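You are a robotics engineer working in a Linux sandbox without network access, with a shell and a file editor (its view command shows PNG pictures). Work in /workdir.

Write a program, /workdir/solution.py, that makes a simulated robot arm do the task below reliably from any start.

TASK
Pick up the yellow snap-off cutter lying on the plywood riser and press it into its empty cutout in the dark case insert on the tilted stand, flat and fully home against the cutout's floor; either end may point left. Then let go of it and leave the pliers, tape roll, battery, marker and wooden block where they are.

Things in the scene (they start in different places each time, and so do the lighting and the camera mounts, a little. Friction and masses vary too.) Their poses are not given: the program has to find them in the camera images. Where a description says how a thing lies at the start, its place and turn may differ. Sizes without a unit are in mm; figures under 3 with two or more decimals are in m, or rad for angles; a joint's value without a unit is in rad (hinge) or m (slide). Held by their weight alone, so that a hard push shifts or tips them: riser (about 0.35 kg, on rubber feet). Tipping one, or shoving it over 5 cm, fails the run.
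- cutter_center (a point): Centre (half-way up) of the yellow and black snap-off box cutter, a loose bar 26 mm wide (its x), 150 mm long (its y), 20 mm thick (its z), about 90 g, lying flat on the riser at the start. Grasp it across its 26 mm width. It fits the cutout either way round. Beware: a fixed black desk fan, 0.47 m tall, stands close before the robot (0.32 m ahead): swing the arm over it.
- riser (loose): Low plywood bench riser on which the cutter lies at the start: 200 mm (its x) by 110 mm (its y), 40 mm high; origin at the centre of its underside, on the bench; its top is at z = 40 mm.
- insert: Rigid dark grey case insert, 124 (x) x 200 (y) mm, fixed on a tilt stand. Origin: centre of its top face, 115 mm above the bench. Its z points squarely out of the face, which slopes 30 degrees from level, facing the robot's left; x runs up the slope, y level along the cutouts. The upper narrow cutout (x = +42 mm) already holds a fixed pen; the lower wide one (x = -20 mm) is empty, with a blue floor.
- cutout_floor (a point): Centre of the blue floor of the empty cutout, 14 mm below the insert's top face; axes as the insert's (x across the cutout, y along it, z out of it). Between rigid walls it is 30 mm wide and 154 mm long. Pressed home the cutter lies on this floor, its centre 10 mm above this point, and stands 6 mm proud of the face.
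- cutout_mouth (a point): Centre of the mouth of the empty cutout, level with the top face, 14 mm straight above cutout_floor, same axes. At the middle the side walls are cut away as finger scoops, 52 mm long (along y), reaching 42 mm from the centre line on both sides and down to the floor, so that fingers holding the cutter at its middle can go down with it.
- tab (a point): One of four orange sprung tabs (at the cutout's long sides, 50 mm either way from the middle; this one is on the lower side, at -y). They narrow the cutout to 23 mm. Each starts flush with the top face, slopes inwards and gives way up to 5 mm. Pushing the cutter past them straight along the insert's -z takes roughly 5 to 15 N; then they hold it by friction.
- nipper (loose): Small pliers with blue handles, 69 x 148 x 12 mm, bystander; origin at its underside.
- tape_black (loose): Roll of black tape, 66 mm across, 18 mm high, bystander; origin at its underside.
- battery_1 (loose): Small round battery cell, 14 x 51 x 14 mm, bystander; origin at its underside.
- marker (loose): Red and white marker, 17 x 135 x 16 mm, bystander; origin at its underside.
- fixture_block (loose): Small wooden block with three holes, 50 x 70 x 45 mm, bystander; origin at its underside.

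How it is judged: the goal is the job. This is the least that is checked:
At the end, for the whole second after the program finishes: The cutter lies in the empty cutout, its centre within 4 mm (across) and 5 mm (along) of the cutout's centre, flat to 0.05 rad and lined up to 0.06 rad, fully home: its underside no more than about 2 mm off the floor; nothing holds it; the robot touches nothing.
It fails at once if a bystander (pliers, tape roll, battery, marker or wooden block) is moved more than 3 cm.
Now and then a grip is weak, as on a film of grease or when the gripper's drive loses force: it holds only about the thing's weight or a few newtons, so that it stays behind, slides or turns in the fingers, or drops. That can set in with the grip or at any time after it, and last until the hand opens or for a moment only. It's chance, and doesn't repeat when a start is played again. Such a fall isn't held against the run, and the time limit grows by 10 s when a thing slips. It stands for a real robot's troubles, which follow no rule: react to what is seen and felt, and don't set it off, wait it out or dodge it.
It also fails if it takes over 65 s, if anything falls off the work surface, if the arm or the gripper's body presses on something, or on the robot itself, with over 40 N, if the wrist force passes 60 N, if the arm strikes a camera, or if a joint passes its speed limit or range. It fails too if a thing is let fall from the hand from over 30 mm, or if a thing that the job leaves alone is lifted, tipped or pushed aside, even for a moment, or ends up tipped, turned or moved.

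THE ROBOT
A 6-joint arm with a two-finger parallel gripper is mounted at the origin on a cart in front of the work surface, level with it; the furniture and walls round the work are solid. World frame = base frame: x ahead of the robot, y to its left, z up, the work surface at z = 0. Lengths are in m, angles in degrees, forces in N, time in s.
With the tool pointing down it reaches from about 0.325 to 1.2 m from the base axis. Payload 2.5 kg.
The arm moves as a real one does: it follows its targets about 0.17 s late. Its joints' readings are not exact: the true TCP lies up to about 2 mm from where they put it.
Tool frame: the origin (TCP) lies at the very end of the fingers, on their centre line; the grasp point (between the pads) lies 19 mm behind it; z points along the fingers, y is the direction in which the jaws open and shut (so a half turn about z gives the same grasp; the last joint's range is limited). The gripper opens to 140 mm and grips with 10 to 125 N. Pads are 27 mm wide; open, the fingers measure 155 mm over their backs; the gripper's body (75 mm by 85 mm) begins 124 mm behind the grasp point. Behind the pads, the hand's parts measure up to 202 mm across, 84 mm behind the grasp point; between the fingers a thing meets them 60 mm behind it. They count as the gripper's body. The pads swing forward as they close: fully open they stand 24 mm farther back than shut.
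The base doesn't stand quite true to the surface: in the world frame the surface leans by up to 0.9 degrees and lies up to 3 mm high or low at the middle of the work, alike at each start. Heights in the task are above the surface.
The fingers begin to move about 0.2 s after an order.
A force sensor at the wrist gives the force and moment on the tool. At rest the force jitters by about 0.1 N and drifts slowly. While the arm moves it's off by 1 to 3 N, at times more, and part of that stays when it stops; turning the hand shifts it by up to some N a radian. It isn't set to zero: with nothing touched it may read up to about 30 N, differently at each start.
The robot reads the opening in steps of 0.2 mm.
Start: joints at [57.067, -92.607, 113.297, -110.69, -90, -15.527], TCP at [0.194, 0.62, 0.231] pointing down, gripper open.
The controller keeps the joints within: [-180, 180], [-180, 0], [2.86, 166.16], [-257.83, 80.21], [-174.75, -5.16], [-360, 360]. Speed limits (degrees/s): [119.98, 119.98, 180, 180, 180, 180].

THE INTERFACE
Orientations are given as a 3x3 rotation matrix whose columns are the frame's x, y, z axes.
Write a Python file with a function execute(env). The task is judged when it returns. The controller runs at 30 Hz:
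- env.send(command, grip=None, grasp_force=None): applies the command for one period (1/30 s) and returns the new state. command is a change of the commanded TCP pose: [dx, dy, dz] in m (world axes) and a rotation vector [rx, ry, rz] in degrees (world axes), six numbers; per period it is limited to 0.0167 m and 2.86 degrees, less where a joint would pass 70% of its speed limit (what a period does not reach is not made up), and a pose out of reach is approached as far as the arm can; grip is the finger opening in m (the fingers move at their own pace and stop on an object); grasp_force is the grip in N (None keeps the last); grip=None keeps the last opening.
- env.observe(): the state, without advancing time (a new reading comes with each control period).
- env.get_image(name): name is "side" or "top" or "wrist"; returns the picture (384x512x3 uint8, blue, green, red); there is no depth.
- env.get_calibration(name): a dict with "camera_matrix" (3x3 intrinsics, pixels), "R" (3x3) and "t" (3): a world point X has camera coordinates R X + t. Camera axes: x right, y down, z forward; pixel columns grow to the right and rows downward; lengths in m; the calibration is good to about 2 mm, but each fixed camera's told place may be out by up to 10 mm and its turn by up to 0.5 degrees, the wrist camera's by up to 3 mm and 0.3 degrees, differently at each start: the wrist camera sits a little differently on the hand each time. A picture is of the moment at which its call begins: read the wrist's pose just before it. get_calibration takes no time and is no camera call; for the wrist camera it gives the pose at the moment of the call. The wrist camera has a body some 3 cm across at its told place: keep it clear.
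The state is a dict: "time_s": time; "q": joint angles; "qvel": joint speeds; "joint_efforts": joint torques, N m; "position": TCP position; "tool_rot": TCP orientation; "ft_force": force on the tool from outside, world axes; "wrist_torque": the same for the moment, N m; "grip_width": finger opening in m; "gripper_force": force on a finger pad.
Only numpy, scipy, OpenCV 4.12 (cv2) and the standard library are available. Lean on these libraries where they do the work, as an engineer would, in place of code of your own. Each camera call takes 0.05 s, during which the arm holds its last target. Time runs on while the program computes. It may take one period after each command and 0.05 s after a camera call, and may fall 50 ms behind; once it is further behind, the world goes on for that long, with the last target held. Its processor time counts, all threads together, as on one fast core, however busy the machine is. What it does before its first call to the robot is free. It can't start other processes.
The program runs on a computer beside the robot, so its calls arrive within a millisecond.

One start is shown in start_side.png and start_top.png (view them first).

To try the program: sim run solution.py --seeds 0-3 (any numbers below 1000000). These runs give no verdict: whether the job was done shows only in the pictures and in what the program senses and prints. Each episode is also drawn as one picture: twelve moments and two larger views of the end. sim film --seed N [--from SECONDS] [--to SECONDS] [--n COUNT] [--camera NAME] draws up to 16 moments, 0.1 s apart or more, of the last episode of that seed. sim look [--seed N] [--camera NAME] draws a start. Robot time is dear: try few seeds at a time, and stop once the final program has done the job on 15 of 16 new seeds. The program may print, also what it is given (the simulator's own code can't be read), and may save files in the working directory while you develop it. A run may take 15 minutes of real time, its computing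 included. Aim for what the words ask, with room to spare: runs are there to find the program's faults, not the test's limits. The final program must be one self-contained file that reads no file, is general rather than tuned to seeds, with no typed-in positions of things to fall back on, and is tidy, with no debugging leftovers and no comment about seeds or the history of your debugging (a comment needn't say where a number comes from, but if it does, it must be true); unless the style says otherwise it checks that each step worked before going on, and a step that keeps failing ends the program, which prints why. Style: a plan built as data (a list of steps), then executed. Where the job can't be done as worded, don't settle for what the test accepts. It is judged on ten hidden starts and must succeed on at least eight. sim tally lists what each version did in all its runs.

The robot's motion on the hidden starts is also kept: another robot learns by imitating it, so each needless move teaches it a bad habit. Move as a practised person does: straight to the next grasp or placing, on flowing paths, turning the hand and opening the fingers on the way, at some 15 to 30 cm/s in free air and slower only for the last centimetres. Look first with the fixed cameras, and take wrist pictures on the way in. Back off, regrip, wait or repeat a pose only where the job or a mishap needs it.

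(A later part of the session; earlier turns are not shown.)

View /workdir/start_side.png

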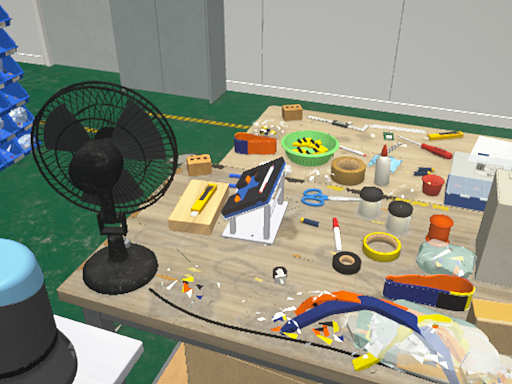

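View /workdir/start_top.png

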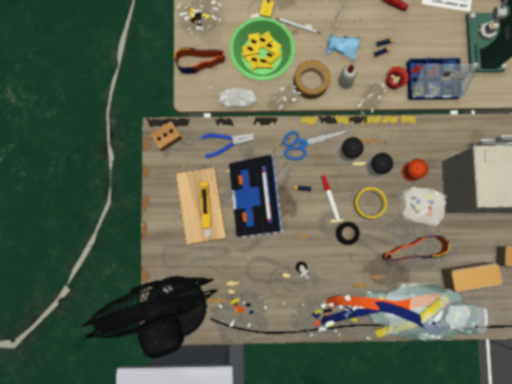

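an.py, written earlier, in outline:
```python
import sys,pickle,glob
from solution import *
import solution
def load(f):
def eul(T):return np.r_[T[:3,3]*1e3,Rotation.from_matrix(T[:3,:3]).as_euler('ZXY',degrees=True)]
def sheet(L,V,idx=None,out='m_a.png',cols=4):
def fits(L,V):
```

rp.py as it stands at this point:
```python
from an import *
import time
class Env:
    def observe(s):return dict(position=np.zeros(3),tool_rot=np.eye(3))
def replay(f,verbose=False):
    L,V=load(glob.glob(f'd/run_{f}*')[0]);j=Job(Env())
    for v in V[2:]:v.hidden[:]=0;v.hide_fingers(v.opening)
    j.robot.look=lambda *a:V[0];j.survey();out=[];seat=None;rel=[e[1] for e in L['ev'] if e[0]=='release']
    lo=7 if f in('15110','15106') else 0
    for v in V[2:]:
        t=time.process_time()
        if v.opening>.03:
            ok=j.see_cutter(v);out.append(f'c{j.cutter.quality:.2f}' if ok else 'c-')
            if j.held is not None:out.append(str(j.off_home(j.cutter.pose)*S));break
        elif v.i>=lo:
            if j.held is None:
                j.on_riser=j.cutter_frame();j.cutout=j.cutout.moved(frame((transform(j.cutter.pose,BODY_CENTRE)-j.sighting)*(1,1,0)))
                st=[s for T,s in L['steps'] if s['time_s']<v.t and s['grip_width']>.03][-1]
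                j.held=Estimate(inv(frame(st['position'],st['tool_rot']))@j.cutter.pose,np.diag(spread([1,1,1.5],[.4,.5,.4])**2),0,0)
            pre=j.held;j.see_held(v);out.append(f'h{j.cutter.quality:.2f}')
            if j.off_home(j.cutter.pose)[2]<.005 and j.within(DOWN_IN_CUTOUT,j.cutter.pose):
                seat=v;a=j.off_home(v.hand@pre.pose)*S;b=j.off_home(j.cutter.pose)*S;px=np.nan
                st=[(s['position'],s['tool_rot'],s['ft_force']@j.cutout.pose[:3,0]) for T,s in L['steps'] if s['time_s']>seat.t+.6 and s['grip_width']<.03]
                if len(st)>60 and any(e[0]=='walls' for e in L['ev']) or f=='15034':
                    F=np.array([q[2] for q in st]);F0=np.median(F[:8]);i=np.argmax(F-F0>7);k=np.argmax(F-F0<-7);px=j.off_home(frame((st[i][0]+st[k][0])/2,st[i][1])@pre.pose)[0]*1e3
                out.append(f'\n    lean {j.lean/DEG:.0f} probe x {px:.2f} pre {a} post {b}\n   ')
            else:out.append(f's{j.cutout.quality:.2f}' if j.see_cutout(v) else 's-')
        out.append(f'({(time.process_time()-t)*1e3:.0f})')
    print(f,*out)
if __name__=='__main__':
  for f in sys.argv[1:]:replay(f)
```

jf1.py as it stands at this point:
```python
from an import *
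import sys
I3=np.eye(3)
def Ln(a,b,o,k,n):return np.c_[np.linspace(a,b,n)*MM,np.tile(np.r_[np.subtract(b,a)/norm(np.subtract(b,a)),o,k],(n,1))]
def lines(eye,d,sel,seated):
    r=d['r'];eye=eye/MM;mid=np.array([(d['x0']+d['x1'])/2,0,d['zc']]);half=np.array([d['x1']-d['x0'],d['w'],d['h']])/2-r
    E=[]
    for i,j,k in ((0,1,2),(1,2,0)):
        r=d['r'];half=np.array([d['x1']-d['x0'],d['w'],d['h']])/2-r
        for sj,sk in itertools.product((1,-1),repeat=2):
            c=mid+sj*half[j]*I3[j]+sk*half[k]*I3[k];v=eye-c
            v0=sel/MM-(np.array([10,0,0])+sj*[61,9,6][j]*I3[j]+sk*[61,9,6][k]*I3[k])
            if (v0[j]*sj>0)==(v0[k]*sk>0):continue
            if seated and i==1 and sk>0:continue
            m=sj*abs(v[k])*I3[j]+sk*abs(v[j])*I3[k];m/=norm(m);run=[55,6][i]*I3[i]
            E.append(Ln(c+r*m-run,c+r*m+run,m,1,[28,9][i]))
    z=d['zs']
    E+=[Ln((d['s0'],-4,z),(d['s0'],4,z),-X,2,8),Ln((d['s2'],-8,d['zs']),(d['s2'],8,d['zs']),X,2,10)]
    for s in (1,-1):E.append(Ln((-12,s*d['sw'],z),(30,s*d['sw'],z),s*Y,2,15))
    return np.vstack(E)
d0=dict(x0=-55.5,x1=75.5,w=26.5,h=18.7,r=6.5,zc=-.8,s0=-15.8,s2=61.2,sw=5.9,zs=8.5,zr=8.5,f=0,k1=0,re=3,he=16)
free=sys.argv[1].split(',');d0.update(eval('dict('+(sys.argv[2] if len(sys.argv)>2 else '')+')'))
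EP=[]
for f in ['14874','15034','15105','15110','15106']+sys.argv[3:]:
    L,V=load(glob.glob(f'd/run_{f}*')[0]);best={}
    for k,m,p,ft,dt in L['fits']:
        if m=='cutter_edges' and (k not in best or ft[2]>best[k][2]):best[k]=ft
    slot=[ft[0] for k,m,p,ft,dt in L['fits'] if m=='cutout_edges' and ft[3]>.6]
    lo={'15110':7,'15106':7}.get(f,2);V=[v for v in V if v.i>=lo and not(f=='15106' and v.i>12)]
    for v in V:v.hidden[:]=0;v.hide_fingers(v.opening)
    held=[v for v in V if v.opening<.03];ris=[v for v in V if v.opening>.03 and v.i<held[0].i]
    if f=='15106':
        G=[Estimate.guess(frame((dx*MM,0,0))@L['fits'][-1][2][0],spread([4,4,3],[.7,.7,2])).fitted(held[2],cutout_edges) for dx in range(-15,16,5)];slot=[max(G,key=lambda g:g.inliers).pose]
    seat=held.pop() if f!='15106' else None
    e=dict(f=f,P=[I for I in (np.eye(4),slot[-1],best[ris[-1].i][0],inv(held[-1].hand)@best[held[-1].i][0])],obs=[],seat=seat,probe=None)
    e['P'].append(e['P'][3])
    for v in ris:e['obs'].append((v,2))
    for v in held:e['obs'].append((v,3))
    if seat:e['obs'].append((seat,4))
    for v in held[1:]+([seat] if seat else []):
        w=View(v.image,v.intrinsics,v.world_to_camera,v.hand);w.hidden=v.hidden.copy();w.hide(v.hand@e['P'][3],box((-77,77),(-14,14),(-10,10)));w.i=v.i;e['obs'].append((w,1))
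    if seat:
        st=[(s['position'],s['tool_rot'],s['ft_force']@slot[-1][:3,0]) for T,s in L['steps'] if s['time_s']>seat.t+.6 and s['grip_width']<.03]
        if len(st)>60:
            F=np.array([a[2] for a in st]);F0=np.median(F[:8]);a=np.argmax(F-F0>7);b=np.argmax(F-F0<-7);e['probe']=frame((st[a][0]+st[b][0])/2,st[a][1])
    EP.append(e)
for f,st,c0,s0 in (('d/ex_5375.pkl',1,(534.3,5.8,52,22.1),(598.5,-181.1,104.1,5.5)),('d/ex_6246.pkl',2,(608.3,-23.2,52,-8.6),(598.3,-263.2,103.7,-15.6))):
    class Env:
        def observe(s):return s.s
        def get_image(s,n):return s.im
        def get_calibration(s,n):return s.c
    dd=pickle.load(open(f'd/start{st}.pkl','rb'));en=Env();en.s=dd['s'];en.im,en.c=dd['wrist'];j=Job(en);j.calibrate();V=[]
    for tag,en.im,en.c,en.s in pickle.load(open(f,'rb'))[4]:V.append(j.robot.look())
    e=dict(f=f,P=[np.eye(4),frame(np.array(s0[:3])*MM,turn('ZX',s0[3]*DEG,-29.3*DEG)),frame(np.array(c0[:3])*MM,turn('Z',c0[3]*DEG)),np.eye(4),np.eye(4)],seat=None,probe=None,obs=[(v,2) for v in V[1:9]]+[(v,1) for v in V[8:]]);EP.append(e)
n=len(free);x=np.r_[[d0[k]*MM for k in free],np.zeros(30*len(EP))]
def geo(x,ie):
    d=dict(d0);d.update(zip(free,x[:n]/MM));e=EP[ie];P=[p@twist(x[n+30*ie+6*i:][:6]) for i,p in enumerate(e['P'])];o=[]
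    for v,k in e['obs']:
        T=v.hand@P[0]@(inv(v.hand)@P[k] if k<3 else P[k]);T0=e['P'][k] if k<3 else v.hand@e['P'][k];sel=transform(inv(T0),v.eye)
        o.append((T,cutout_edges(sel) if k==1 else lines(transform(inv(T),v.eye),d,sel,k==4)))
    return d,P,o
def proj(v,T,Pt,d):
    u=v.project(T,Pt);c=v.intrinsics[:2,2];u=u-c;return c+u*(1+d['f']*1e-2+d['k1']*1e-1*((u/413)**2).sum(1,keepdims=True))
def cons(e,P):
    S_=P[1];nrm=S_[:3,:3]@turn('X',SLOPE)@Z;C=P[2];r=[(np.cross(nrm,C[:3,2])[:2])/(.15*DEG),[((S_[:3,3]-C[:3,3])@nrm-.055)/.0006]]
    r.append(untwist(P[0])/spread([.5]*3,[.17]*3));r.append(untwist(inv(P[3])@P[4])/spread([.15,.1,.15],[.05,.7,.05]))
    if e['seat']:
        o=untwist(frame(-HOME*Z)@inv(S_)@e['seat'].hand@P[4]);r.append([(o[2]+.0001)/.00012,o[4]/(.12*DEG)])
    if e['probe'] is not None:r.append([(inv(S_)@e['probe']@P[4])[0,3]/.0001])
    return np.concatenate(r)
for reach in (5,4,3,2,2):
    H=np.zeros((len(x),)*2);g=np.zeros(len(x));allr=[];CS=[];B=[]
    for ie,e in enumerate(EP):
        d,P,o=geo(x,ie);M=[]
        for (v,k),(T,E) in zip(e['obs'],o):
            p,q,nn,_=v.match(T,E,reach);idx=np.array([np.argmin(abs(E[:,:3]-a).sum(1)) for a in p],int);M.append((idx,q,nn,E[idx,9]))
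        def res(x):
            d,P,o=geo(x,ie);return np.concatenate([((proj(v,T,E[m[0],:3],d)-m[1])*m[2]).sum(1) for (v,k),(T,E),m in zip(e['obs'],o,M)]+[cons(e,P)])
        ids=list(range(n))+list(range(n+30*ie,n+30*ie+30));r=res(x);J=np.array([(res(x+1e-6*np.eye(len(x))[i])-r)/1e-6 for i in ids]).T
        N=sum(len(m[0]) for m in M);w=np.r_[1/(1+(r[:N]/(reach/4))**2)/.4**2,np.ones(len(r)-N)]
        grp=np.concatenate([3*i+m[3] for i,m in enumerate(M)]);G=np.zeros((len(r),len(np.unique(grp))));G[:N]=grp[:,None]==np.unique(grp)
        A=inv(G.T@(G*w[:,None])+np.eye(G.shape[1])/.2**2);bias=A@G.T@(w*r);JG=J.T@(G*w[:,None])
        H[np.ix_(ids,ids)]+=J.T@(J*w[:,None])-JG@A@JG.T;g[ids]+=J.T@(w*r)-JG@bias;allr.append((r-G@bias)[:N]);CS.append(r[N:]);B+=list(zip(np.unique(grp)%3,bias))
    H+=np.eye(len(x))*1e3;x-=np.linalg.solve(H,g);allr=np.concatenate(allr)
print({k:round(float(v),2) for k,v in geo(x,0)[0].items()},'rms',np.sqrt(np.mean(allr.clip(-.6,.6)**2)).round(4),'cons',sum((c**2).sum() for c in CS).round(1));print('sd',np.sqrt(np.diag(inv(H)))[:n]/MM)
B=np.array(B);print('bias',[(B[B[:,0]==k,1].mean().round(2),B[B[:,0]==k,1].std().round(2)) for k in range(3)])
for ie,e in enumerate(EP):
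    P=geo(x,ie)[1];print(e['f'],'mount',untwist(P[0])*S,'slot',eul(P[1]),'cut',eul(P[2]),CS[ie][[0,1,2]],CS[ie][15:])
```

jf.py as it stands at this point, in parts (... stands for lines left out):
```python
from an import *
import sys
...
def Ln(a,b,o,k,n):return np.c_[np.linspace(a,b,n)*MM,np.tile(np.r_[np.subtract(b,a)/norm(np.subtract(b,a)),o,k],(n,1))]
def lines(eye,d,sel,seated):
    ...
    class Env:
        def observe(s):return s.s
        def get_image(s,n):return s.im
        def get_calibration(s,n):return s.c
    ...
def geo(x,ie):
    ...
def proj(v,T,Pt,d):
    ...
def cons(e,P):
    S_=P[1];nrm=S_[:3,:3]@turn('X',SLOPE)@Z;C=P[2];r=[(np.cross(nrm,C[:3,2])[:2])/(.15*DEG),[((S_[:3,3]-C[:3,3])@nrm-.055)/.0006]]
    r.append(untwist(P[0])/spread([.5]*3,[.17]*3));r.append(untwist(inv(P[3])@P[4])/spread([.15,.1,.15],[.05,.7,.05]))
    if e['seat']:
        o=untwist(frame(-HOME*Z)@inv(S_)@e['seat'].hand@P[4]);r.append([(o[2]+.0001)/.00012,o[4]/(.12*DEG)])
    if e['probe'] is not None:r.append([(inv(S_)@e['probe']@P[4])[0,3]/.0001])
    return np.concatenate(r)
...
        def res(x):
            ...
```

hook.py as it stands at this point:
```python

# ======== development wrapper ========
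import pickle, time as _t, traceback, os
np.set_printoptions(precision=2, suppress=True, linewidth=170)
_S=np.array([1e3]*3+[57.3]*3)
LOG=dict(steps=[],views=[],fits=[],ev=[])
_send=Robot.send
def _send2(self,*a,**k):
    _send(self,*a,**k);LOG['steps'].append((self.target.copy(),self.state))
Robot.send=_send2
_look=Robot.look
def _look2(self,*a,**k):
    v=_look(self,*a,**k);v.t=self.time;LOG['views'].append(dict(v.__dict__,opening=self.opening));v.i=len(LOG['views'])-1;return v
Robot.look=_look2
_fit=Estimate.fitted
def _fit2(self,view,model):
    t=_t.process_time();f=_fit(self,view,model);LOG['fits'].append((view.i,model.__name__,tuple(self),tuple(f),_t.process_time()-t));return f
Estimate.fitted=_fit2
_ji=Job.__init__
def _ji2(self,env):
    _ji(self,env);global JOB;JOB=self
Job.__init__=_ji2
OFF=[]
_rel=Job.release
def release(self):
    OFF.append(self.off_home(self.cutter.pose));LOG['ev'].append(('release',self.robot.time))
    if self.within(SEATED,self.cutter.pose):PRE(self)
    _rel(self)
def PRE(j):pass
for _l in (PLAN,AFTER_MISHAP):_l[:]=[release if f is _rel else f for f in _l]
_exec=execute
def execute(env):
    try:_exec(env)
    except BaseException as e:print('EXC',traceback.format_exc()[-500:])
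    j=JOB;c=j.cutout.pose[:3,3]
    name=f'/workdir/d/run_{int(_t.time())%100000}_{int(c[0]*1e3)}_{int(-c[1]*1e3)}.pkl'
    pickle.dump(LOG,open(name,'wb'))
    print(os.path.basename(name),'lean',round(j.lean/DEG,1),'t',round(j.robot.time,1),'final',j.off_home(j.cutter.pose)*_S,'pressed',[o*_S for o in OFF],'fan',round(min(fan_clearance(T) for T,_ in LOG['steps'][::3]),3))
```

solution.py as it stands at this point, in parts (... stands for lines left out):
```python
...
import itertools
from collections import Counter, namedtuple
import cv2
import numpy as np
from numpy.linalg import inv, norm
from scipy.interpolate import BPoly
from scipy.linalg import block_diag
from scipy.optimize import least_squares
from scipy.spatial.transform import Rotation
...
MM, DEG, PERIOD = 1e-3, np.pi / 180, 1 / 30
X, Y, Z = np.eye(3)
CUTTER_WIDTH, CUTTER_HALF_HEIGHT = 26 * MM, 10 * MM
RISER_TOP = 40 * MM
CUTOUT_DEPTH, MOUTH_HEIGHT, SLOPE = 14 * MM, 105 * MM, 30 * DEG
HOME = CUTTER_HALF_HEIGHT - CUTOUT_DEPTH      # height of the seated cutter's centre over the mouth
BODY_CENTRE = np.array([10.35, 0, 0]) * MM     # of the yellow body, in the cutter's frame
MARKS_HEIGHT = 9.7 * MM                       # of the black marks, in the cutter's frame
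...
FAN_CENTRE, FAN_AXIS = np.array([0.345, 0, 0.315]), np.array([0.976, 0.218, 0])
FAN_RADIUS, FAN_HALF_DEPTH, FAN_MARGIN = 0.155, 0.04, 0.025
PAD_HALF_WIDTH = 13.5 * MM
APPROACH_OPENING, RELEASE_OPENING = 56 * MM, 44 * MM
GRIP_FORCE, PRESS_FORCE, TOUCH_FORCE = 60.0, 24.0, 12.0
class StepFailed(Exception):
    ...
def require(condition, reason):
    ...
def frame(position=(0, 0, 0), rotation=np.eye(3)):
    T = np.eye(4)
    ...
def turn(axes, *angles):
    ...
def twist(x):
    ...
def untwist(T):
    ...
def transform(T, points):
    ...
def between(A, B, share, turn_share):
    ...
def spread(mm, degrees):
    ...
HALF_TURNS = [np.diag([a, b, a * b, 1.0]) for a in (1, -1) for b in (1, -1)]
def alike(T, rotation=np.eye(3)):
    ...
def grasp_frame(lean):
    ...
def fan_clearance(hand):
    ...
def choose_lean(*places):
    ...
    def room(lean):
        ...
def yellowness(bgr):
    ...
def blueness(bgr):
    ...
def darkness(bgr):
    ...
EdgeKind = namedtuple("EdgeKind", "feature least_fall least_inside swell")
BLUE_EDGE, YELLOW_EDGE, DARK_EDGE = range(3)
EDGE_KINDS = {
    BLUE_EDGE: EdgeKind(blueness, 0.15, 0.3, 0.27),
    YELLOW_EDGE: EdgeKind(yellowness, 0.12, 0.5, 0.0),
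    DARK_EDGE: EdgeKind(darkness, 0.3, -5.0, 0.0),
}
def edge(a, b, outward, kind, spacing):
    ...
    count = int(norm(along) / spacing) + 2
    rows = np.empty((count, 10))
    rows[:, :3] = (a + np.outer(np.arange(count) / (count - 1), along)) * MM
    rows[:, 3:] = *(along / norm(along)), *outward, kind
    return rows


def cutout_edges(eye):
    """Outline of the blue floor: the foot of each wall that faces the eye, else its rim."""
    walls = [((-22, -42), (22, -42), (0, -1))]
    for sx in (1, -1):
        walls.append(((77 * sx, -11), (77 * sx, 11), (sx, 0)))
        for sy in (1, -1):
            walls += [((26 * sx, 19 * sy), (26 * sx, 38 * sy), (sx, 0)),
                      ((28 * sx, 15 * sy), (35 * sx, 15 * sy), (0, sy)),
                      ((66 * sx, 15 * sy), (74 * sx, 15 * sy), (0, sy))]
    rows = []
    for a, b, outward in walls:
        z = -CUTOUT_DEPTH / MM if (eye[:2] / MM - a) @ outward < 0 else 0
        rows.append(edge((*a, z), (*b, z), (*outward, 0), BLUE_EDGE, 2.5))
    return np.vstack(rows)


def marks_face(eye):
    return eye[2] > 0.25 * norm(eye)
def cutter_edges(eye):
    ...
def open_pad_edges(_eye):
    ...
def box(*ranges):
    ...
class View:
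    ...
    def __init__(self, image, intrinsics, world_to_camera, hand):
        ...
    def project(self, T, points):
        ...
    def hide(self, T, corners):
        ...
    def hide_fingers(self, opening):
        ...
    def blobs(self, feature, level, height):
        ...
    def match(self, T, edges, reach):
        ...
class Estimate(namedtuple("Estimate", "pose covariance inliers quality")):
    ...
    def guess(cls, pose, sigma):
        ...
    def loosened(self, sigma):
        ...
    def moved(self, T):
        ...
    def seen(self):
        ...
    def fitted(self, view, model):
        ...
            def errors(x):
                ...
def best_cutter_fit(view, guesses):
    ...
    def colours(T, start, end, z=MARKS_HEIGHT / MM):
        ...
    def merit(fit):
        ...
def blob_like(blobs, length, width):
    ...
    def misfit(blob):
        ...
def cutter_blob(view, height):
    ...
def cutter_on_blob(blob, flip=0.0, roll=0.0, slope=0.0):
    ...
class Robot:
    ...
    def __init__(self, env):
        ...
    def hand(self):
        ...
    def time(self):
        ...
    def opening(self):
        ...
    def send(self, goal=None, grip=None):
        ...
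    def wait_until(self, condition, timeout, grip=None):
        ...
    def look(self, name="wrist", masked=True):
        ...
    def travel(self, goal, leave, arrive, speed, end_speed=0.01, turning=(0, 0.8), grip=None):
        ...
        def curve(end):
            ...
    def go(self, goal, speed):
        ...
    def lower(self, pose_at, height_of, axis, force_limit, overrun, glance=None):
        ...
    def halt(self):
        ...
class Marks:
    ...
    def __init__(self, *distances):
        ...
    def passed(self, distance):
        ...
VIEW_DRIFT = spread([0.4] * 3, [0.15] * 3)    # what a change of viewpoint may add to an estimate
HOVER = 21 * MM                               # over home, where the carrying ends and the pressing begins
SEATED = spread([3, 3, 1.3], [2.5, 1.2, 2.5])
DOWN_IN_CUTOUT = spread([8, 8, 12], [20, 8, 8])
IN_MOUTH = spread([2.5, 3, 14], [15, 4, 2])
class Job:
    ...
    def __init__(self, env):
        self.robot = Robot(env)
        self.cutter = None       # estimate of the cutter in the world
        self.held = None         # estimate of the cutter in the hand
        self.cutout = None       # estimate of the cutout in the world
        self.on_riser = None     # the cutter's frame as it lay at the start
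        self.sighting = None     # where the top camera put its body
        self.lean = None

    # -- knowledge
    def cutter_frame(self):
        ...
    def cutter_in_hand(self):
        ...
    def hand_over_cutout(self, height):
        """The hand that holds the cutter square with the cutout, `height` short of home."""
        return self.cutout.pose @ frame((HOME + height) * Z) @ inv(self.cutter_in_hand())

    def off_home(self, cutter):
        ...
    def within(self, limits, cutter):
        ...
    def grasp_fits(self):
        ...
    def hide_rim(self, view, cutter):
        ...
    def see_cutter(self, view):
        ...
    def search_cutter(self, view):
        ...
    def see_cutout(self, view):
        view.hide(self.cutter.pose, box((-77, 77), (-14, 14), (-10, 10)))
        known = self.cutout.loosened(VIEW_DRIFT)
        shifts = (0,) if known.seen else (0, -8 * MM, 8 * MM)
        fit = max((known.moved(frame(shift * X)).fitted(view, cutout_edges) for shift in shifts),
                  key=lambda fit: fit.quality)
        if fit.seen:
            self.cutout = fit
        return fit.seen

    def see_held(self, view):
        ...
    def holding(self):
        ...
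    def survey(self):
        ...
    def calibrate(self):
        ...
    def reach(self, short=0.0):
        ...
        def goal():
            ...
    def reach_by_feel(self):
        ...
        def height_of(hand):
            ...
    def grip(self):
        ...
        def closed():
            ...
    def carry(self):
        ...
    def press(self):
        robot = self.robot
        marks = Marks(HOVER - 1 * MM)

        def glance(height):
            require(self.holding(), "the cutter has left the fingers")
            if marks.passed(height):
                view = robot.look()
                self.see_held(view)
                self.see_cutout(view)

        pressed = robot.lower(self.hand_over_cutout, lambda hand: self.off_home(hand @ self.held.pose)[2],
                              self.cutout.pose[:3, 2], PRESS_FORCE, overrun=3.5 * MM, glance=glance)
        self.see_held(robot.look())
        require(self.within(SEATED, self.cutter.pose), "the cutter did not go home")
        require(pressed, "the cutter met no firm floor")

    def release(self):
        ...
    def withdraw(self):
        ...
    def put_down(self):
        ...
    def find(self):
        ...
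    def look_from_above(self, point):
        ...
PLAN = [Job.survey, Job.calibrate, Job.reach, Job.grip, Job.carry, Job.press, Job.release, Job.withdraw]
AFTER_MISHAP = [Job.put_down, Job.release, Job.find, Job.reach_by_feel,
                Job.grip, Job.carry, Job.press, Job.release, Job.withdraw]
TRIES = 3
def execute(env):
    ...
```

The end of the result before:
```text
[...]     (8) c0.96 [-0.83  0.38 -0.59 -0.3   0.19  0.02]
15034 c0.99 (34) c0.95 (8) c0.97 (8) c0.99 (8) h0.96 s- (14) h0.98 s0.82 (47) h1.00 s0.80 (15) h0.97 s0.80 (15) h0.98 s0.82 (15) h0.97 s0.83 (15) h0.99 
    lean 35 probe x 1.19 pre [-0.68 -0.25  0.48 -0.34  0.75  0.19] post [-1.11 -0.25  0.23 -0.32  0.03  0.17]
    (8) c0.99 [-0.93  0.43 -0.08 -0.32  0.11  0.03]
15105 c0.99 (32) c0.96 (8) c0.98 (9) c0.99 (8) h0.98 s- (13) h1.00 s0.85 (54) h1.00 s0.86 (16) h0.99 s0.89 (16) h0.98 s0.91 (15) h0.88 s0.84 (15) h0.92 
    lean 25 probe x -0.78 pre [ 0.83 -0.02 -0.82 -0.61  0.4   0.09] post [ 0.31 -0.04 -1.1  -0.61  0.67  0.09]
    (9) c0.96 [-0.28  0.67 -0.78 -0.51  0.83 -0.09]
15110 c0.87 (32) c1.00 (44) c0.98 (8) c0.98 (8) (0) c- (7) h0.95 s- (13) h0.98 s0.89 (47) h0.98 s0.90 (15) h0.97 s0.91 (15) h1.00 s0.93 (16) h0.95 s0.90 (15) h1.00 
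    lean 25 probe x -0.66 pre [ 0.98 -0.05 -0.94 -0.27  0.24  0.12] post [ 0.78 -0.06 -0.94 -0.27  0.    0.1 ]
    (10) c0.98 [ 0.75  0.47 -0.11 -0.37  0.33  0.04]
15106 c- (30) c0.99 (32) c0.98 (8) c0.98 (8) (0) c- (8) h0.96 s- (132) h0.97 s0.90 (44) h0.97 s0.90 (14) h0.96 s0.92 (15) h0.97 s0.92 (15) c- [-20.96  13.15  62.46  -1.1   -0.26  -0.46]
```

```bash
cd /workdir; python3 - <<'E'
s=open('solution.py').read()
def rep(a,b):
    global s
    assert a in s,a
    s=s.replace(a,b)
rep('''        rows.append(edge((*a, z), (*b, z), (*outward, 0), BLUE_EDGE, 2.5))
''','''        rows.append(edge((*a, z), (*b, z), (*outward, 0), BLUE_EDGE, 2.5))
    borders = [((30, 42), (96, 42), (0, 1)), ((-96, 42), (-30, 42), (0, 1)),
               ((-96, -82), (96, -82), (0, -1)), ((-100, -78), (-100, 38), (-1, 0))]
    rows += [edge((*a, 0), (*b, 0), (*outward, 0), DARK_EDGE, 5)
             for a, b, outward in borders if (eye[:2] / MM - a) @ outward < -5]
''')
rep('"""Outline of the blue floor: the foot of each wall that faces the eye, else its rim."""','"""Outline of the blue floor (the foot of each wall that faces the eye, else its rim) and of the insert."""')
open('solution.py','w').write(s)
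E
python3 rp.py 14874 15034 15105 15110 15106; export OMP_NUM_THREADS=1;sed -i 's/^d0=dict(x0=-55.5/d0=dict(x0=-55/' jf1.py; python3 jf1.py x0,x1,h,r,s0,s2,sw,zs w=26,zc=0
cat > t5.py <<'E'
from an import *
o=[]
for f in ('15034','15105'):
  L,V=load(glob.glob(f'd/run_{f}*')[0]);e=Estimate(*[ft for k,m,p,ft,dt in L['fits'] if m=='cutout_edges'][-1])
  for v in (V[8],V[10],V[11]):
    ft=e.loosened(spread([1]*3,[.5]*3)).fitted(v,cutout_edges);E,ok,q,n=v.match(ft.pose,cutout_edges(transform(inv(ft.pose),v.eye)),2);u=v.project(ft.pose,E[:,:3]);r=((q-u[ok])*n).sum(1)
    im=cv2.resize(v.image[:300,140:480],None,fx=2,fy=2,interpolation=cv2.INTER_CUBIC);P=lambda p:np.rint((p-[140,0])*2+.5).astype(int)
    for p in u[~ok]:cv2.circle(im,P(p),2,(0,0,255),-1)
    for p,a,b in zip(u[ok],r,n):cv2.circle(im,P(p),1,(0,255,0),-1);cv2.line(im,P(p),P(p+b*a*20),(0,255,255))
    o.append(im);print(eul(ft.pose))
cv2.imwrite('m_a.png',np.vstack([np.hstack(o[:3]),np.hstack(o[3:])]))
E
python3 t5.py
```

View /workdir/m_a.png

```text
14874 c0.82 (33) c0.85 (41) c0.98 (41) c0.99 (9) h0.95 s- (14) h0.98 s0.87 (54) h0.93 s0.82 (16) h0.95 s0.90 (16) h0.95 s0.94 (16) h1.00 s0.92 (14) h0.97 
    lean 30 probe x nan pre [-0.45 -0.3  -0.15 -0.38  0.75  0.15] post [-0.87 -0.22 -0.35 -0.39  0.27  0.14]
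    (8) c0.96 [-0.81  0.33 -0.5  -0.45  0.34  0.08]
15034 c0.99 (32) c0.95 (8) c0.97 (8) c0.99 (8) h0.96 s- (13) h0.98 s0.84 (50) h1.00 s0.87 (15) h0.97 s0.88 (15) h0.98 s0.90 (15) h0.97 s0.91 (14) h0.99 
    lean 35 probe x 1.01 pre [-0.87 -0.4   0.32 -0.48  0.96  0.3 ] post [-1.31 -0.4   0.07 -0.46  0.24  0.28]
    (8) c0.99 [-1.13  0.28 -0.24 -0.46  0.32  0.14]
15105 c0.99 (32) c0.96 (8) c0.98 (8) c0.99 (8) h0.98 s- (12) h1.00 s0.78 (53) h1.00 s0.73 (16) h0.99 s0.91 (16) h0.98 s0.92 (15) h0.88 s0.90 (15) h0.92 
    lean 25 probe x -0.55 pre [ 1.06  0.   -0.47 -0.96  0.47  0.17] post [ 0.53 -0.03 -0.75 -0.97  0.74  0.17]
    (8) c0.96 [-0.06  0.69 -0.43 -0.86  0.89 -0.01]
15110 c0.87 (31) c1.00 (42) c0.98 (8) c0.98 (7) (0) c- (7) h0.95 s- (12) h0.98 s0.93 (48) h0.98 s0.90 (15) h0.97 s0.86 (14) h1.00 s0.93 (15) h0.95 s0.95 (14) h1.00 
    lean 25 probe x -0.64 pre [ 0.98 -0.07 -0.74 -0.55  0.57  0.17] post [ 0.77 -0.07 -0.74 -0.55  0.34  0.15]
    (9) c0.98 [ 0.74  0.46  0.09 -0.65  0.67  0.1 ]
15106 c- (28) c0.99 (32) c0.98 (8) c0.98 (8) (0) c- (7) h0.96 s- (144) h0.97 s0.92 (46) h0.97 s0.93 (15) h0.96 s0.94 (15) h0.97 s0.96 (15) c- [-20.54  13.44  62.78  -1.35   0.04  -0.45]
[ 455.76 -186.2   103.77   -2.85  -28.54    0.2 ]
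[ 455.51 -186.4   103.8    -2.82  -28.63    0.27]
[ 455.82 -186.37  104.31   -2.84  -28.63    0.27]
[ 507.51 -195.17  103.39  -13.91  -29.14    0.54]
[ 507.98 -194.2   103.56  -13.86  -29.07    0.47]
[ 507.91 -194.01  103.73  -13.77  -29.11    0.29]
Traceback (most recent call last):
  File "/workdir/jf1.py", line 76, in <module>
    p,q,nn,_=v.match(T,E,reach);idx=np.array([np.argmin(abs(E[:,:3]-a).sum(1)) for a in p],int);M.append((idx,q,nn,E[idx,9]))
                                                            ~~~~~~~^~
ValueError: operands could not be broadcast together with shapes (122,3) (10,)
```

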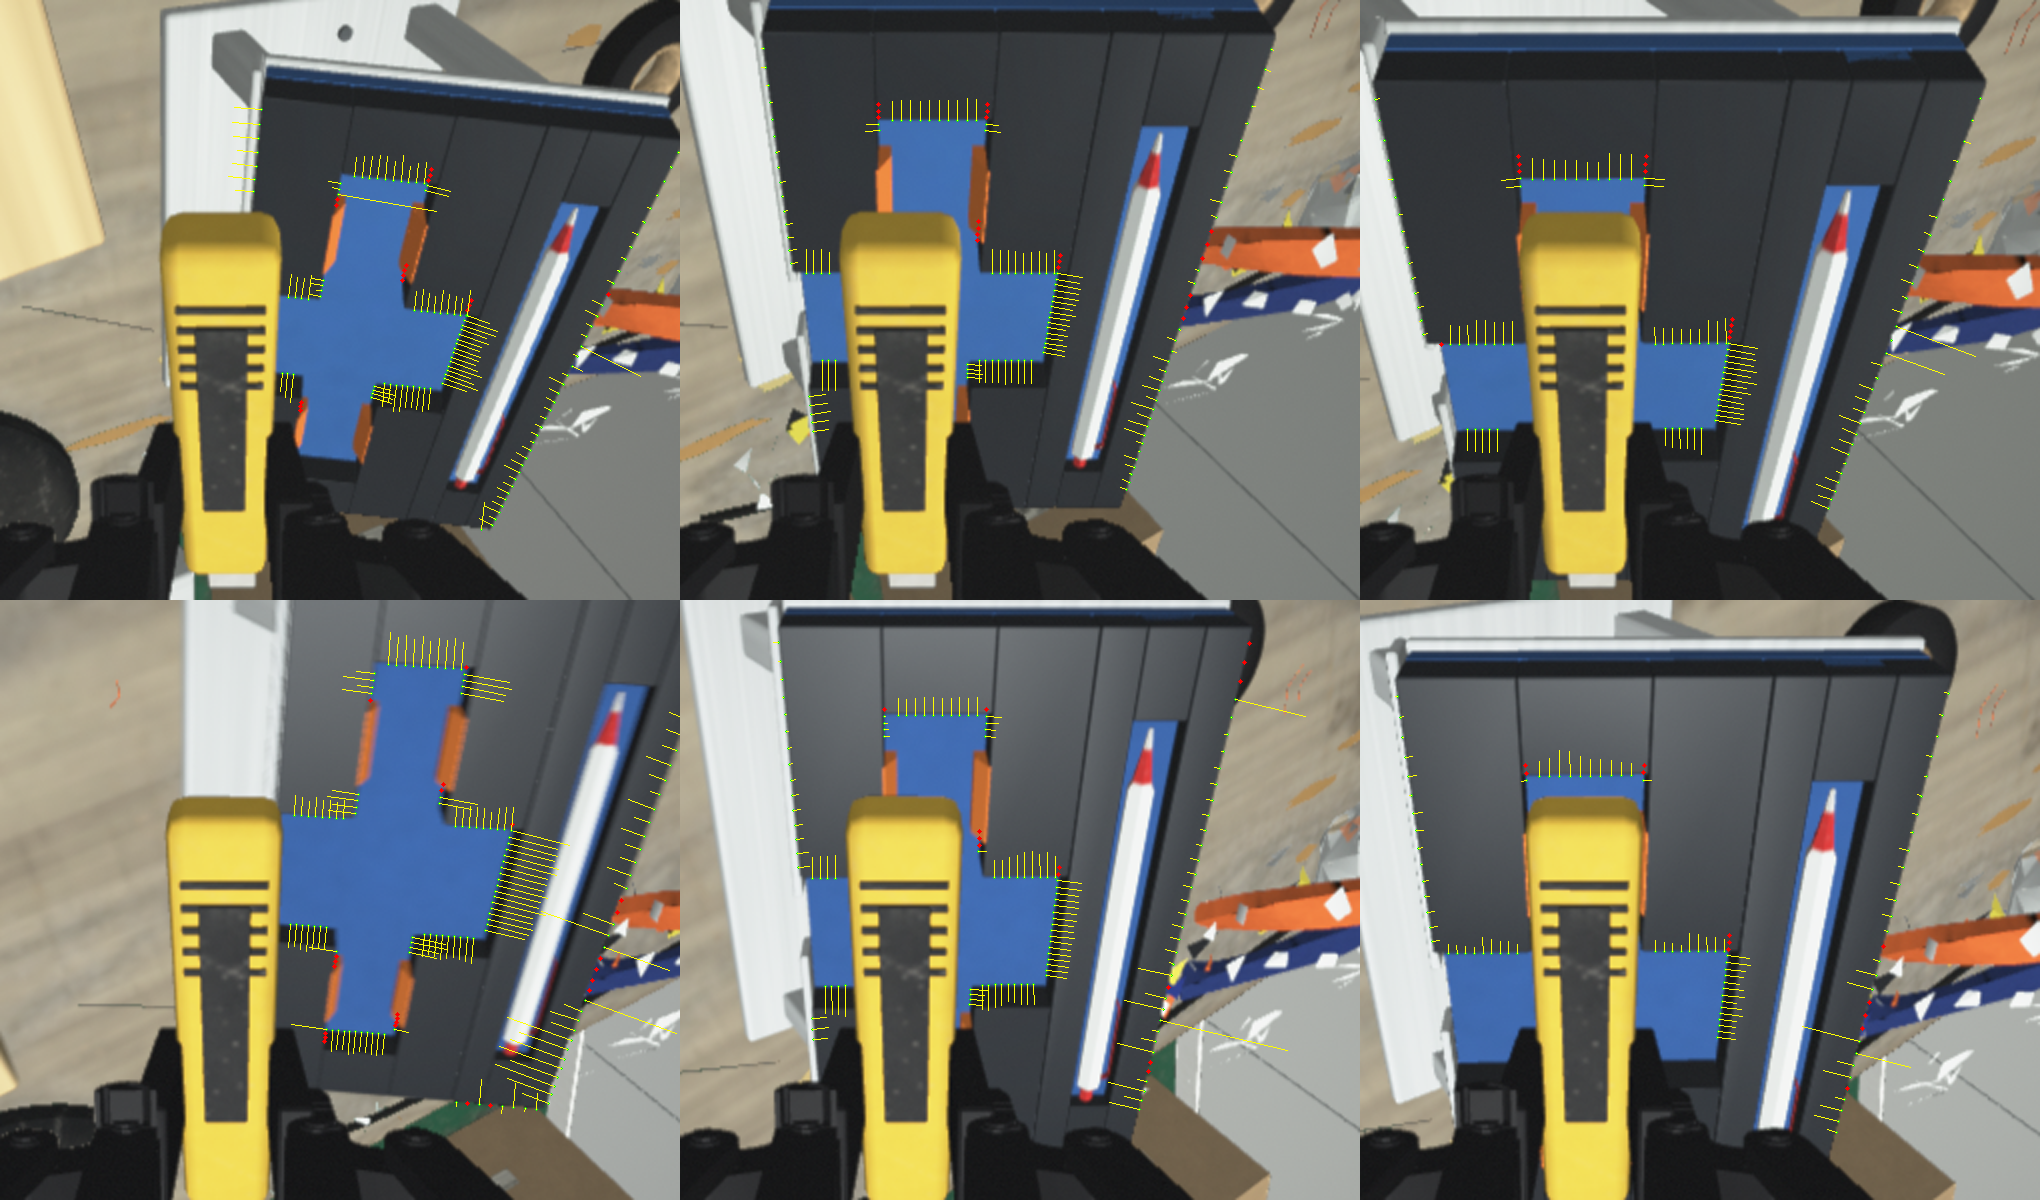

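```bash
cd /workdir; for p in "6 30" "7 40" "8 45" "0 35"; do set -- $p; (cat solution.py hook.py probe.py; echo "choose_lean=lambda *a:$2*DEG") > dev.py; sim run dev.py --seeds $1; done
```

```text
seed 6: ran (17.03 s)
  peaks (forces smoothed over 0.04 s; joint_speed as a share of its limit): {'wrist_N': 25.44, 'joint_speed': 0.29}
  printed:
    walls [ 1.98 -2.17] centre -0.09
    The cutter is home.
    run_15364_536_221.pkl lean 30.0 t 15.7 final [-0.34  0.41 -0.09 -0.02  0.08  0.06] pressed [array([-0.23,  0.05,  0.01, -0.  ,  0.12,  0.02])] fan 0.072
seed 6 drawn, picture: /workdir/pics/film_20_6.png
1 run
seed 7: ran (16.8 s)
  peaks (forces smoothed over 0.04 s; joint_speed as a share of its limit): {'wrist_N': 26.83, 'joint_speed': 0.27}
  printed:
    walls [ 3.27 -0.89] centre 1.19
    The cutter is home.
    run_15394_455_207.pkl lean 40.0 t 15.5 final [-0.29  0.33  0.42 -0.05  0.17  0.1 ] pressed [array([-0.27,  0.08,  0.45, -0.  ,  0.03,  0.03])] fan 0.066
seed 7 drawn, picture: /workdir/pics/film_21_7.png
1 run
seed 8: ran (16.67 s)
  peaks (forces smoothed over 0.04 s; joint_speed as a share of its limit): {'wrist_N': 25.76, 'joint_speed': 0.24}
  printed:
    walls [ 3.12 -0.99] centre 1.06
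    The cutter is home.
    run_15424_474_209.pkl lean 45.0 t 15.4 final [-0.36  0.46  0.47 -0.01  0.5   0.04] pressed [array([-0.2 ,  0.06,  0.48, -0.01,  0.45,  0.05])] fan 0.061
seed 8 drawn, picture: /workdir/pics/film_22_8.png
1 run
seed 0: ran (17.17 s)
  peaks (forces smoothed over 0.04 s; joint_speed as a share of its limit): {'wrist_N': 24.62, 'joint_speed': 0.27}
  printed:
    walls [ 2.66 -1.5 ] centre 0.58
    The cutter is home.
    run_15450_597_263.pkl lean 35.0 t 15.9 final [-0.66  0.42 -0.1   0.01  0.19  0.03] pressed [array([-0.41,  0.03,  0.12,  0.  ,  0.1 ,  0.03])] fan 0.037
seed 0 drawn, picture: /workdir/pics/film_23_0.png
1 run
```

```bash
cd /workdir; export OMP_NUM_THREADS=1; python3 rp.py 15364 15394 15424 15450 | grep -v '^[0-9]'
for f in jf.py jf1.py; do sed -i 's/p,q,nn,_=v.match(T,E,reach);idx=np.array(\[np.argmin(abs(E\[:,:3\]-a).sum(1)) for a in p\],int)/p,ok,q,nn=v.match(T,E,reach);idx=np.array([np.argmin(abs(E[:,:3]-a).sum(1)) for a in p[ok,:3]],int)/; s/\/.00012,o\[4\]\/(.12\*DEG)/\/.00006,o[4]\/(.08*DEG)/; s/\[0,3\]\/.0001\]/[0,3]\/.00005]/; s/spread(\[.15,.1,.15\],\[.05,.7,.05\])/spread([.06,.1,.06],[.05,.7,.05])/' $f; done
N="15364 15394 15424 15450"
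python3 jf1.py x0,x1,h,r,s0,s2,sw,zs w=26,zc=0 $N >o1 & python3 jf.py x0,x1,h,r,s0,s2,sw,zs,zr,re,he,w,zc f=0 $N >o2 & python3 jf.py x0,x1,h,r,s0,s2,sw,zs,zr,re,he,w,zc,f,k1 f=0 $N >o3 ; wait; cat o1 o2; head -3 o3
```

```text
    lean 25 probe x 0.26 pre [ 0.09 -0.02  0.02  0.02 -0.02  0.01] post [-0.23  0.05  0.01 -0.    0.12  0.02]
    (9) c0.99 [-0.33  0.41 -0.08 -0.02  0.08  0.06]
    lean 28 probe x 1.52 pre [ 0.04 -0.03  0.45  0.02  0.01  0.  ] post [-0.27  0.08  0.45  0.    0.03  0.03]
    (9) c0.96 [-0.29  0.33  0.42 -0.05  0.16  0.1 ]
    lean 35 probe x 1.40 pre [ 0.08 -0.02  0.31  0.02  0.01  0.01] post [-0.15  0.06  0.5  -0.01  0.45  0.06]
    (8) c0.96 [-0.29  0.46  0.49 -0.01  0.47  0.04]
    lean 25 probe x 1.08 pre [ 0.08 -0.02  0.29  0.   -0.01  0.01] post [-0.43  0.03  0.11 -0.01  0.1   0.04]
    (8) c0.98 [-0.67  0.42 -0.11  0.    0.19  0.03]
{'x0': -54.4, 'x1': 75.62, 'w': 26.0, 'h': 15.98, 'r': 3.62, 'zc': 0.0, 's0': -14.32, 's2': 62.22, 'sw': 5.9, 'zs': 9.93, 'zr': 8.5, 'f': 0.0, 'k1': 0.0, 're': 3.0, 'he': 16.0} rms 0.1904 cons 209.6
sd [0.08 0.05 0.2  0.17 0.07 0.06 0.01 0.04]
bias [(np.float64(-0.41), np.float64(0.06)), (np.float64(0.0), np.float64(0.14)), (np.float64(0.07), np.float64(0.14))]
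14874 mount [-0.79 -0.06 -0.54  0.21  0.13 -0.34] slot [ 598.69 -182.19  103.5     5.45  -29.04    0.03] cut [533.7    5.02  50.79  22.04   0.85  -0.16] [-0.75  0.37  1.56] [-0.04  0.28]
15034 mount [-0.15 -0.36 -0.27  0.34 -0.08 -0.37] slot [ 455.89 -187.04  104.28   -2.94  -29.1    -0.  ] cut [568.29 -41.66  51.41  12.66   0.76  -0.24] [-0.71 -0.17  0.37] [-0.74  0.89  1.18]
15105 mount [-0.95 -0.97 -1.13 -0.22  0.5  -0.1 ] slot [ 507.43 -195.57  102.82  -14.09  -28.9     0.67] cut [534.32   7.56  50.68  -1.63   1.06   0.23] [-0.93 -0.6   2.17] [ 1.5   0.67 -1.68]
15110 mount [ 0.04  0.01  0.35  0.22  0.26 -0.28] slot [ 586.39 -249.37  103.16   -9.72  -29.1     0.25] cut [492.04 -62.13  51.21 -17.92   0.82   0.39] [-0.1   0.34  0.08] [ 1.21 -0.22 -2.23]
15106 mount [ 0.1   0.12  0.46  0.16 -0.13 -0.47] slot [ 579.42 -218.3   103.99  -14.41  -28.89    0.05] cut [516.09 -19.54  52.43 -23.05   1.06   0.17] [-0.24 -0.15  0.09] []
15364 mount [-0.07 -0.13  0.51  0.25  0.05 -0.38] slot [ 537.   -221.55  104.16   -7.63  -29.04    0.26] cut [541.4  -77.38  51.31 -21.91   0.86   0.32] [-0.46 -0.79  0.53] [ 0.81 -0.81 -0.9 ]
15394 mount [-0.42 -0.18 -0.29  0.14 -0.3  -0.5 ] slot [ 456.01 -207.72  103.93  -11.04  -29.07    0.1 ] cut [583.59 -40.98  51.59  -4.36   0.74  -0.08] [-1.3  -0.29  0.4 ] [-1.24  0.34  1.37]
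15424 mount [-0.2  -1.04 -0.1  -0.19 -0.13 -0.15] slot [ 475.17 -210.27  104.35    1.55  -28.86   -0.19] cut [605.44 -13.97  52.68  10.96   1.02  -0.35] [-0.48 -0.08  1.54] [-1.7   2.75  1.12]
15450 mount [-0.63 -0.33 -0.56  0.42 -0.05 -0.35] slot [ 597.17 -264.57  102.85  -15.72  -29.08    0.32] cut [607.4  -23.67  51.24  -8.73   0.9    0.15] [-0.32 -0.03  1.06] [-0.64  0.21  1.15]
d/ex_5375.pkl mount [-0.43  0.56 -0.21  0.22  0.18 -0.27] slot [ 598.31 -181.33  103.8     5.51  -29.09    0.18] cut [533.79   5.66  51.87  22.1    0.87  -0.11] [-0.28 -0.11  0.18] []
d/ex_6246.pkl mount [-0.24  0.42  0.16  0.42  0.14 -0.24] slot [ 597.34 -263.47  103.14  -15.64  -29.09    0.55] cut [607.39 -23.02  52.05  -8.61   0.91   0.34] [-0.34 -0.04  0.45] []
{'x0': -52.98, 'x1': 74.45, 'w': 26.15, 'h': 21.43, 'r': 7.57, 'zc': 0.09, 's0': -14.62, 's2': 61.89, 'sw': 5.9, 'zs': 9.68, 'zr': 9.52, 'f': 0.0, 'k1': 0.0, 're': -1.03, 'he': 13.32} rms 0.1878 cons 195.2
sd [0.27 0.15 2.25 1.36 0.12 0.11 0.01 0.09 0.13 0.58 0.4  0.05 0.11]
bias [(np.float64(-0.41), np.float64(0.05)), (np.float64(-0.01), np.float64(0.13)), (np.float64(0.08), np.float64(0.14))]
14874 mount [-0.76 -0.14 -0.54  0.2   0.13 -0.35] slot [ 598.68 -182.24  103.57    5.42  -29.03    0.02] cut [533.85   5.    50.92  22.01   0.87  -0.18] [-0.58  0.32  1.53] [0.05 0.35]
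15034 mount [-0.09 -0.49 -0.25  0.32 -0.06 -0.4 ] slot [ 455.8  -187.14  104.37   -2.97  -29.1     0.01] cut [568.24 -41.79  51.45  12.64   0.83  -0.26] [-0.25 -0.21  0.47] [-0.55  0.96  0.92]
15105 mount [-0.91 -1.26 -1.28 -0.21  0.44 -0.15] slot [ 507.39 -195.84  102.99  -14.14  -28.86    0.6 ] cut [534.64   7.26  50.89  -1.68   1.11   0.15] [-0.71 -0.63  2.27] [ 1.31  0.64 -1.03]
15110 mount [ 0.03 -0.04  0.28  0.23  0.16 -0.27] slot [ 586.62 -249.36  103.34   -9.71  -29.05    0.16] cut [492.43 -62.3   51.57 -17.92   0.89   0.23] [-0.29 -0.24 -0.22] [ 1.17 -0.48 -1.66]
15106 mount [ 0.1   0.05  0.49  0.15 -0.1  -0.48] slot [ 579.4  -218.33  104.07  -14.43  -28.85    0.06] cut [516.49 -19.8   52.9  -23.07   1.1    0.12] [-0.46 -0.55 -0.29] []
15364 mount [-0.1  -0.28  0.51  0.25  0.05 -0.4 ] slot [ 537.01 -221.69  104.24   -7.66  -29.03    0.25] cut [541.66 -77.65  51.57 -21.93   0.86   0.31] [-0.53 -0.84  0.25] [ 0.67 -0.68 -0.64]
15394 mount [-0.35 -0.39 -0.26  0.12 -0.29 -0.54] slot [ 455.9  -207.85  104.08  -11.09  -29.07    0.09] cut [583.57 -41.18  51.74  -4.39   0.8   -0.12] [-0.95 -0.56  0.42] [-0.71  0.25  0.93]
15424 mount [-0.15 -1.18 -0.09 -0.2  -0.11 -0.18] slot [ 475.12 -210.35  104.5     1.51  -28.86   -0.19] cut [605.35 -14.13  52.81  10.93   1.05  -0.37] [-0.31 -0.15  1.59] [-0.69  2.47  0.57]
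15450 mount [-0.65 -0.51 -0.58  0.4  -0.02 -0.38] slot [ 597.07 -264.74  102.89  -15.76  -29.07    0.33] cut [607.42 -23.85  51.29  -8.76   0.96   0.14] [-0.03 -0.24  1.13] [-0.49  0.31  0.91]
d/ex_5375.pkl mount [-0.5   0.43 -0.3   0.22  0.18 -0.3 ] slot [ 598.32 -181.52  103.73    5.49  -29.1     0.17] cut [533.9    5.55  51.77  22.08   0.85  -0.13] [-0.28 -0.16  0.14] []
d/ex_6246.pkl mount [-0.32  0.33  0.16  0.41  0.15 -0.27] slot [ 597.32 -263.57  103.13  -15.68  -29.09    0.54] cut [607.48 -23.11  52.06  -8.64   0.93   0.34] [-0.25 -0.08  0.43] []
{'x0': -52.91, 'x1': 74.36, 'w': 26.19, 'h': 22.74, 'r': 8.42, 'zc': 0.1, 's0': -14.58, 's2': 61.78, 'sw': 5.91, 'zs': 9.7, 'zr': 9.45, 'f': -0.5, 'k1': -0.01, 're': -1.2, 'he': 13.24} rms 0.1841 cons 217.8
sd [0.27 0.15 2.19 1.32 0.12 0.11 0.01 0.1  0.13 0.58 0.39 0.05 0.11 0.07 0.01]
bias [(np.float64(-0.4), np.float64(0.05)), (np.float64(-0.02), np.float64(0.13)), (np.float64(0.07), np.float64(0.13))]
```

```bash
cd /workdir; python3 - <<'E'
s=open('solution.py').read()
def rep(a,b):
    global s
    assert a in s,a
    s=s.replace(a,b)
rep('''        return self.cutout.pose @ frame((HOME + height) * Z) @ inv(self.cutter_in_hand())
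''','''        along = SLANT_ERROR * (self.lean - 28 * DEG) + self.trim
        return self.cutout.pose @ frame((along, 0, HOME + height)) @ inv(self.cutter_in_hand())
''')
rep('''HOVER =''','''SLANT_ERROR = 0.09 * MM / DEG                 # the held cutter looks farther out, the more the hand leans
HOVER =''')
rep('''        self.lean = None
''','''        self.lean = None
        self.trim = 0.0          # shift along the cutout, away from an end that has caught the rim
''')
rep('''        require(self.within(SEATED, self.cutter.pose), "the cutter did not go home")
''','''        pitch = self.off_home(self.cutter.pose)[4]
        if abs(pitch) > 3.5 * DEG:
            self.trim += 1.5 * MM * np.sign(pitch)
        require(self.within(SEATED, self.cutter.pose), "the cutter did not go home")
''')
open('solution.py','w').write(s)
h=open('hook.py').read()
h=h.replace("'pressed',[o*_S for o in OFF],","'pressed',OFF[-1]*_S if OFF else None,")
open('hook.py','w').write(h)
E
cat solution.py hook.py > dev.py; sim run dev.py --seeds 10-21 | grep -v drawn
```

```text
seed 10: ran (11.13 s)
  peaks (forces smoothed over 0.04 s; joint_speed as a share of its limit): {'wrist_N': 24.9, 'joint_speed': 0.3}
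  printed:
    The cutter is home.
    run_15513_541_228.pkl lean 25.0 t 9.8 final [-0.44  0.33 -0.41  0.01  0.12  0.07] pressed [-0.27  0.01 -0.31 -0.02  0.18  0.02] fan 0.063
seed 11: ran (13.72 s, 0.12 s of it while the program computed)
  peaks (forces smoothed over 0.04 s; joint_speed as a share of its limit): {'wrist_N': 28.02, 'joint_speed': 0.26}
  printed:
    4.9 s, carry: the cutter is held too far from its middle
    The cutter is home.
    run_15521_448_192.pkl lean 27.5 t 12.4 final [-0.8   0.56 -0.11  0.14  0.35  0.02] pressed [-0.52  0.1  -0.15  0.02  0.13  0.02] fan 0.036
seed 12: ran (11.03 s)
  peaks (forces smoothed over 0.04 s; joint_speed as a share of its limit): {'wrist_N': 27.96, 'joint_speed': 0.28}
  printed:
    The cutter is home.
    run_15514_490_232.pkl lean 27.5 t 9.7 final [-0.13  0.45 -0.17 -0.01  0.16  0.05] pressed [-0.09  0.04 -0.14  0.    0.1   0.02] fan 0.028
seed 13: ran (11.1 s)
  peaks (forces smoothed over 0.04 s; joint_speed as a share of its limit): {'wrist_N': 25.67, 'joint_speed': 0.27}
  printed:
    The cutter is home.
    run_15514_573_195.pkl lean 25.0 t 9.8 final [-0.44  0.48 -0.35 -0.02  0.28  0.08] pressed [-0.34  0.09 -0.31  0.    0.19  0.03] fan 0.063
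seed 14: ran (11.17 s, 0.51 s of it while the program computed)
  peaks (forces smoothed over 0.04 s; joint_speed as a share of its limit): {'wrist_N': 27.47, 'joint_speed': 0.26}
  printed:
    The cutter is home.
    run_15533_527_212.pkl lean 30.0 t 9.9 final [-0.1   0.49 -0.23 -0.08  0.29  0.05] pressed [ 0.11  0.02 -0.1  -0.02  0.25  0.03] fan 0.037
seed 15: ran (13.7 s, 0.23 s of it while the program computed)
  peaks (forces smoothed over 0.04 s; joint_speed as a share of its limit): {'wrist_N': 25.99, 'joint_speed': 0.25}
  printed:
    4.7 s, carry: the cutter is held too far from its middle
    The cutter is home.
    run_15539_528_195.pkl lean 25.0 t 12.4 final [-0.61  0.94  1.08 -0.23 -0.02  0.24] pressed [-0.52  0.17  0.66 -0.01 -0.18  0.01] fan 0.051
seed 16: ran (13.77 s, 0.32 s of it while the program computed)
  peaks (forces smoothed over 0.04 s; joint_speed as a share of its limit): {'wrist_N': 30.36, 'joint_speed': 0.27}
  printed:
    9.2 s, press: the cutter did not go home
    The cutter is home.
    run_15545_499_215.pkl lean 25.0 t 12.5 final [ 0.    0.41 -0.45 -0.08 -0.07  0.03] pressed [ 0.01  0.06 -0.83  0.01  0.05  0.  ] fan 0.034
seed 17: stopped at 0.15 s: the program stopped with an error, or used up its computing time (0.15 s)
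  peaks (forces smoothed over 0.04 s; joint_speed as a share of its limit): {'wrist_N': 0.02, 'joint_speed': 0.0}
  printed:
    Traceback (most recent call last):
      File "/workdir/dev.py", line 869, in execute
        j=JOB;c=j.cutout.pose[:3,3]
                ^^^^^^^^^^^^^
    AttributeError: 'NoneType' object has no attribute 'pose'
    0.0 s, survey: the top camera does not show the cutter
    0.1 s, survey: the top camera does not show the cutter
    0.1 s, survey: the top camera does not show the cutter
    Giving up: survey failed 3 times.
seed 18: ran (16.75 s, 0.25 s of it while the program computed)
  peaks (forces smoothed over 0.04 s; joint_speed as a share of its limit): {'wrist_N': 25.94, 'joint_speed': 0.28}
  printed:
    6.2 s, carry: the cutter is held too far from its middle
    The cutter is home.
    run_15555_530_194.pkl lean 25.0 t 15.4 final [-0.54  0.56  0.08  0.01  0.36  0.03] pressed [-0.37  0.05 -0.08  0.02  0.24  0.03] fan 0.05
seed 19: ran (13.83 s, 0.4 s of it while the program computed)
  peaks (forces smoothed over 0.04 s; joint_speed as a share of its limit): {'wrist_N': 38.31, 'joint_speed': 0.26}
  printed:
    4.9 s, carry: the cutter is held too far from its middle
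    The cutter is home.
    run_15559_523_226.pkl lean 25.0 t 12.5 final [-0.54  0.67  0.28 -0.24  0.15  0.21] pressed [-0.53  0.13  0.03 -0.03 -0.09  0.06] fan 0.059
seed 20: ran (11.07 s)
  peaks (forces smoothed over 0.04 s; joint_speed as a share of its limit): {'wrist_N': 26.21, 'joint_speed': 0.28}
  printed:
    The cutter is home.
    run_15558_589_182.pkl lean 25.0 t 9.8 final [-0.24  0.16 -0.14 -0.15  0.12  0.05] pressed [-0.18  0.   -0.17 -0.03  0.08 -0.02] fan 0.056
seed 21: ran (14.07 s, 0.19 s of it while the program computed)
  peaks (forces smoothed over 0.04 s; joint_speed as a share of its limit): {'wrist_N': 27.98, 'joint_speed': 0.28}
  printed:
    9.1 s, press: the cutter did not go home
    The cutter is home.
    run_15583_568_203.pkl lean 25.0 t 12.8 final [-0.61  0.37  1.07 -0.13  0.28  0.06] pressed [-0.37  0.01  1.04  0.02  0.1   0.02] fan 0.056
12 run
```

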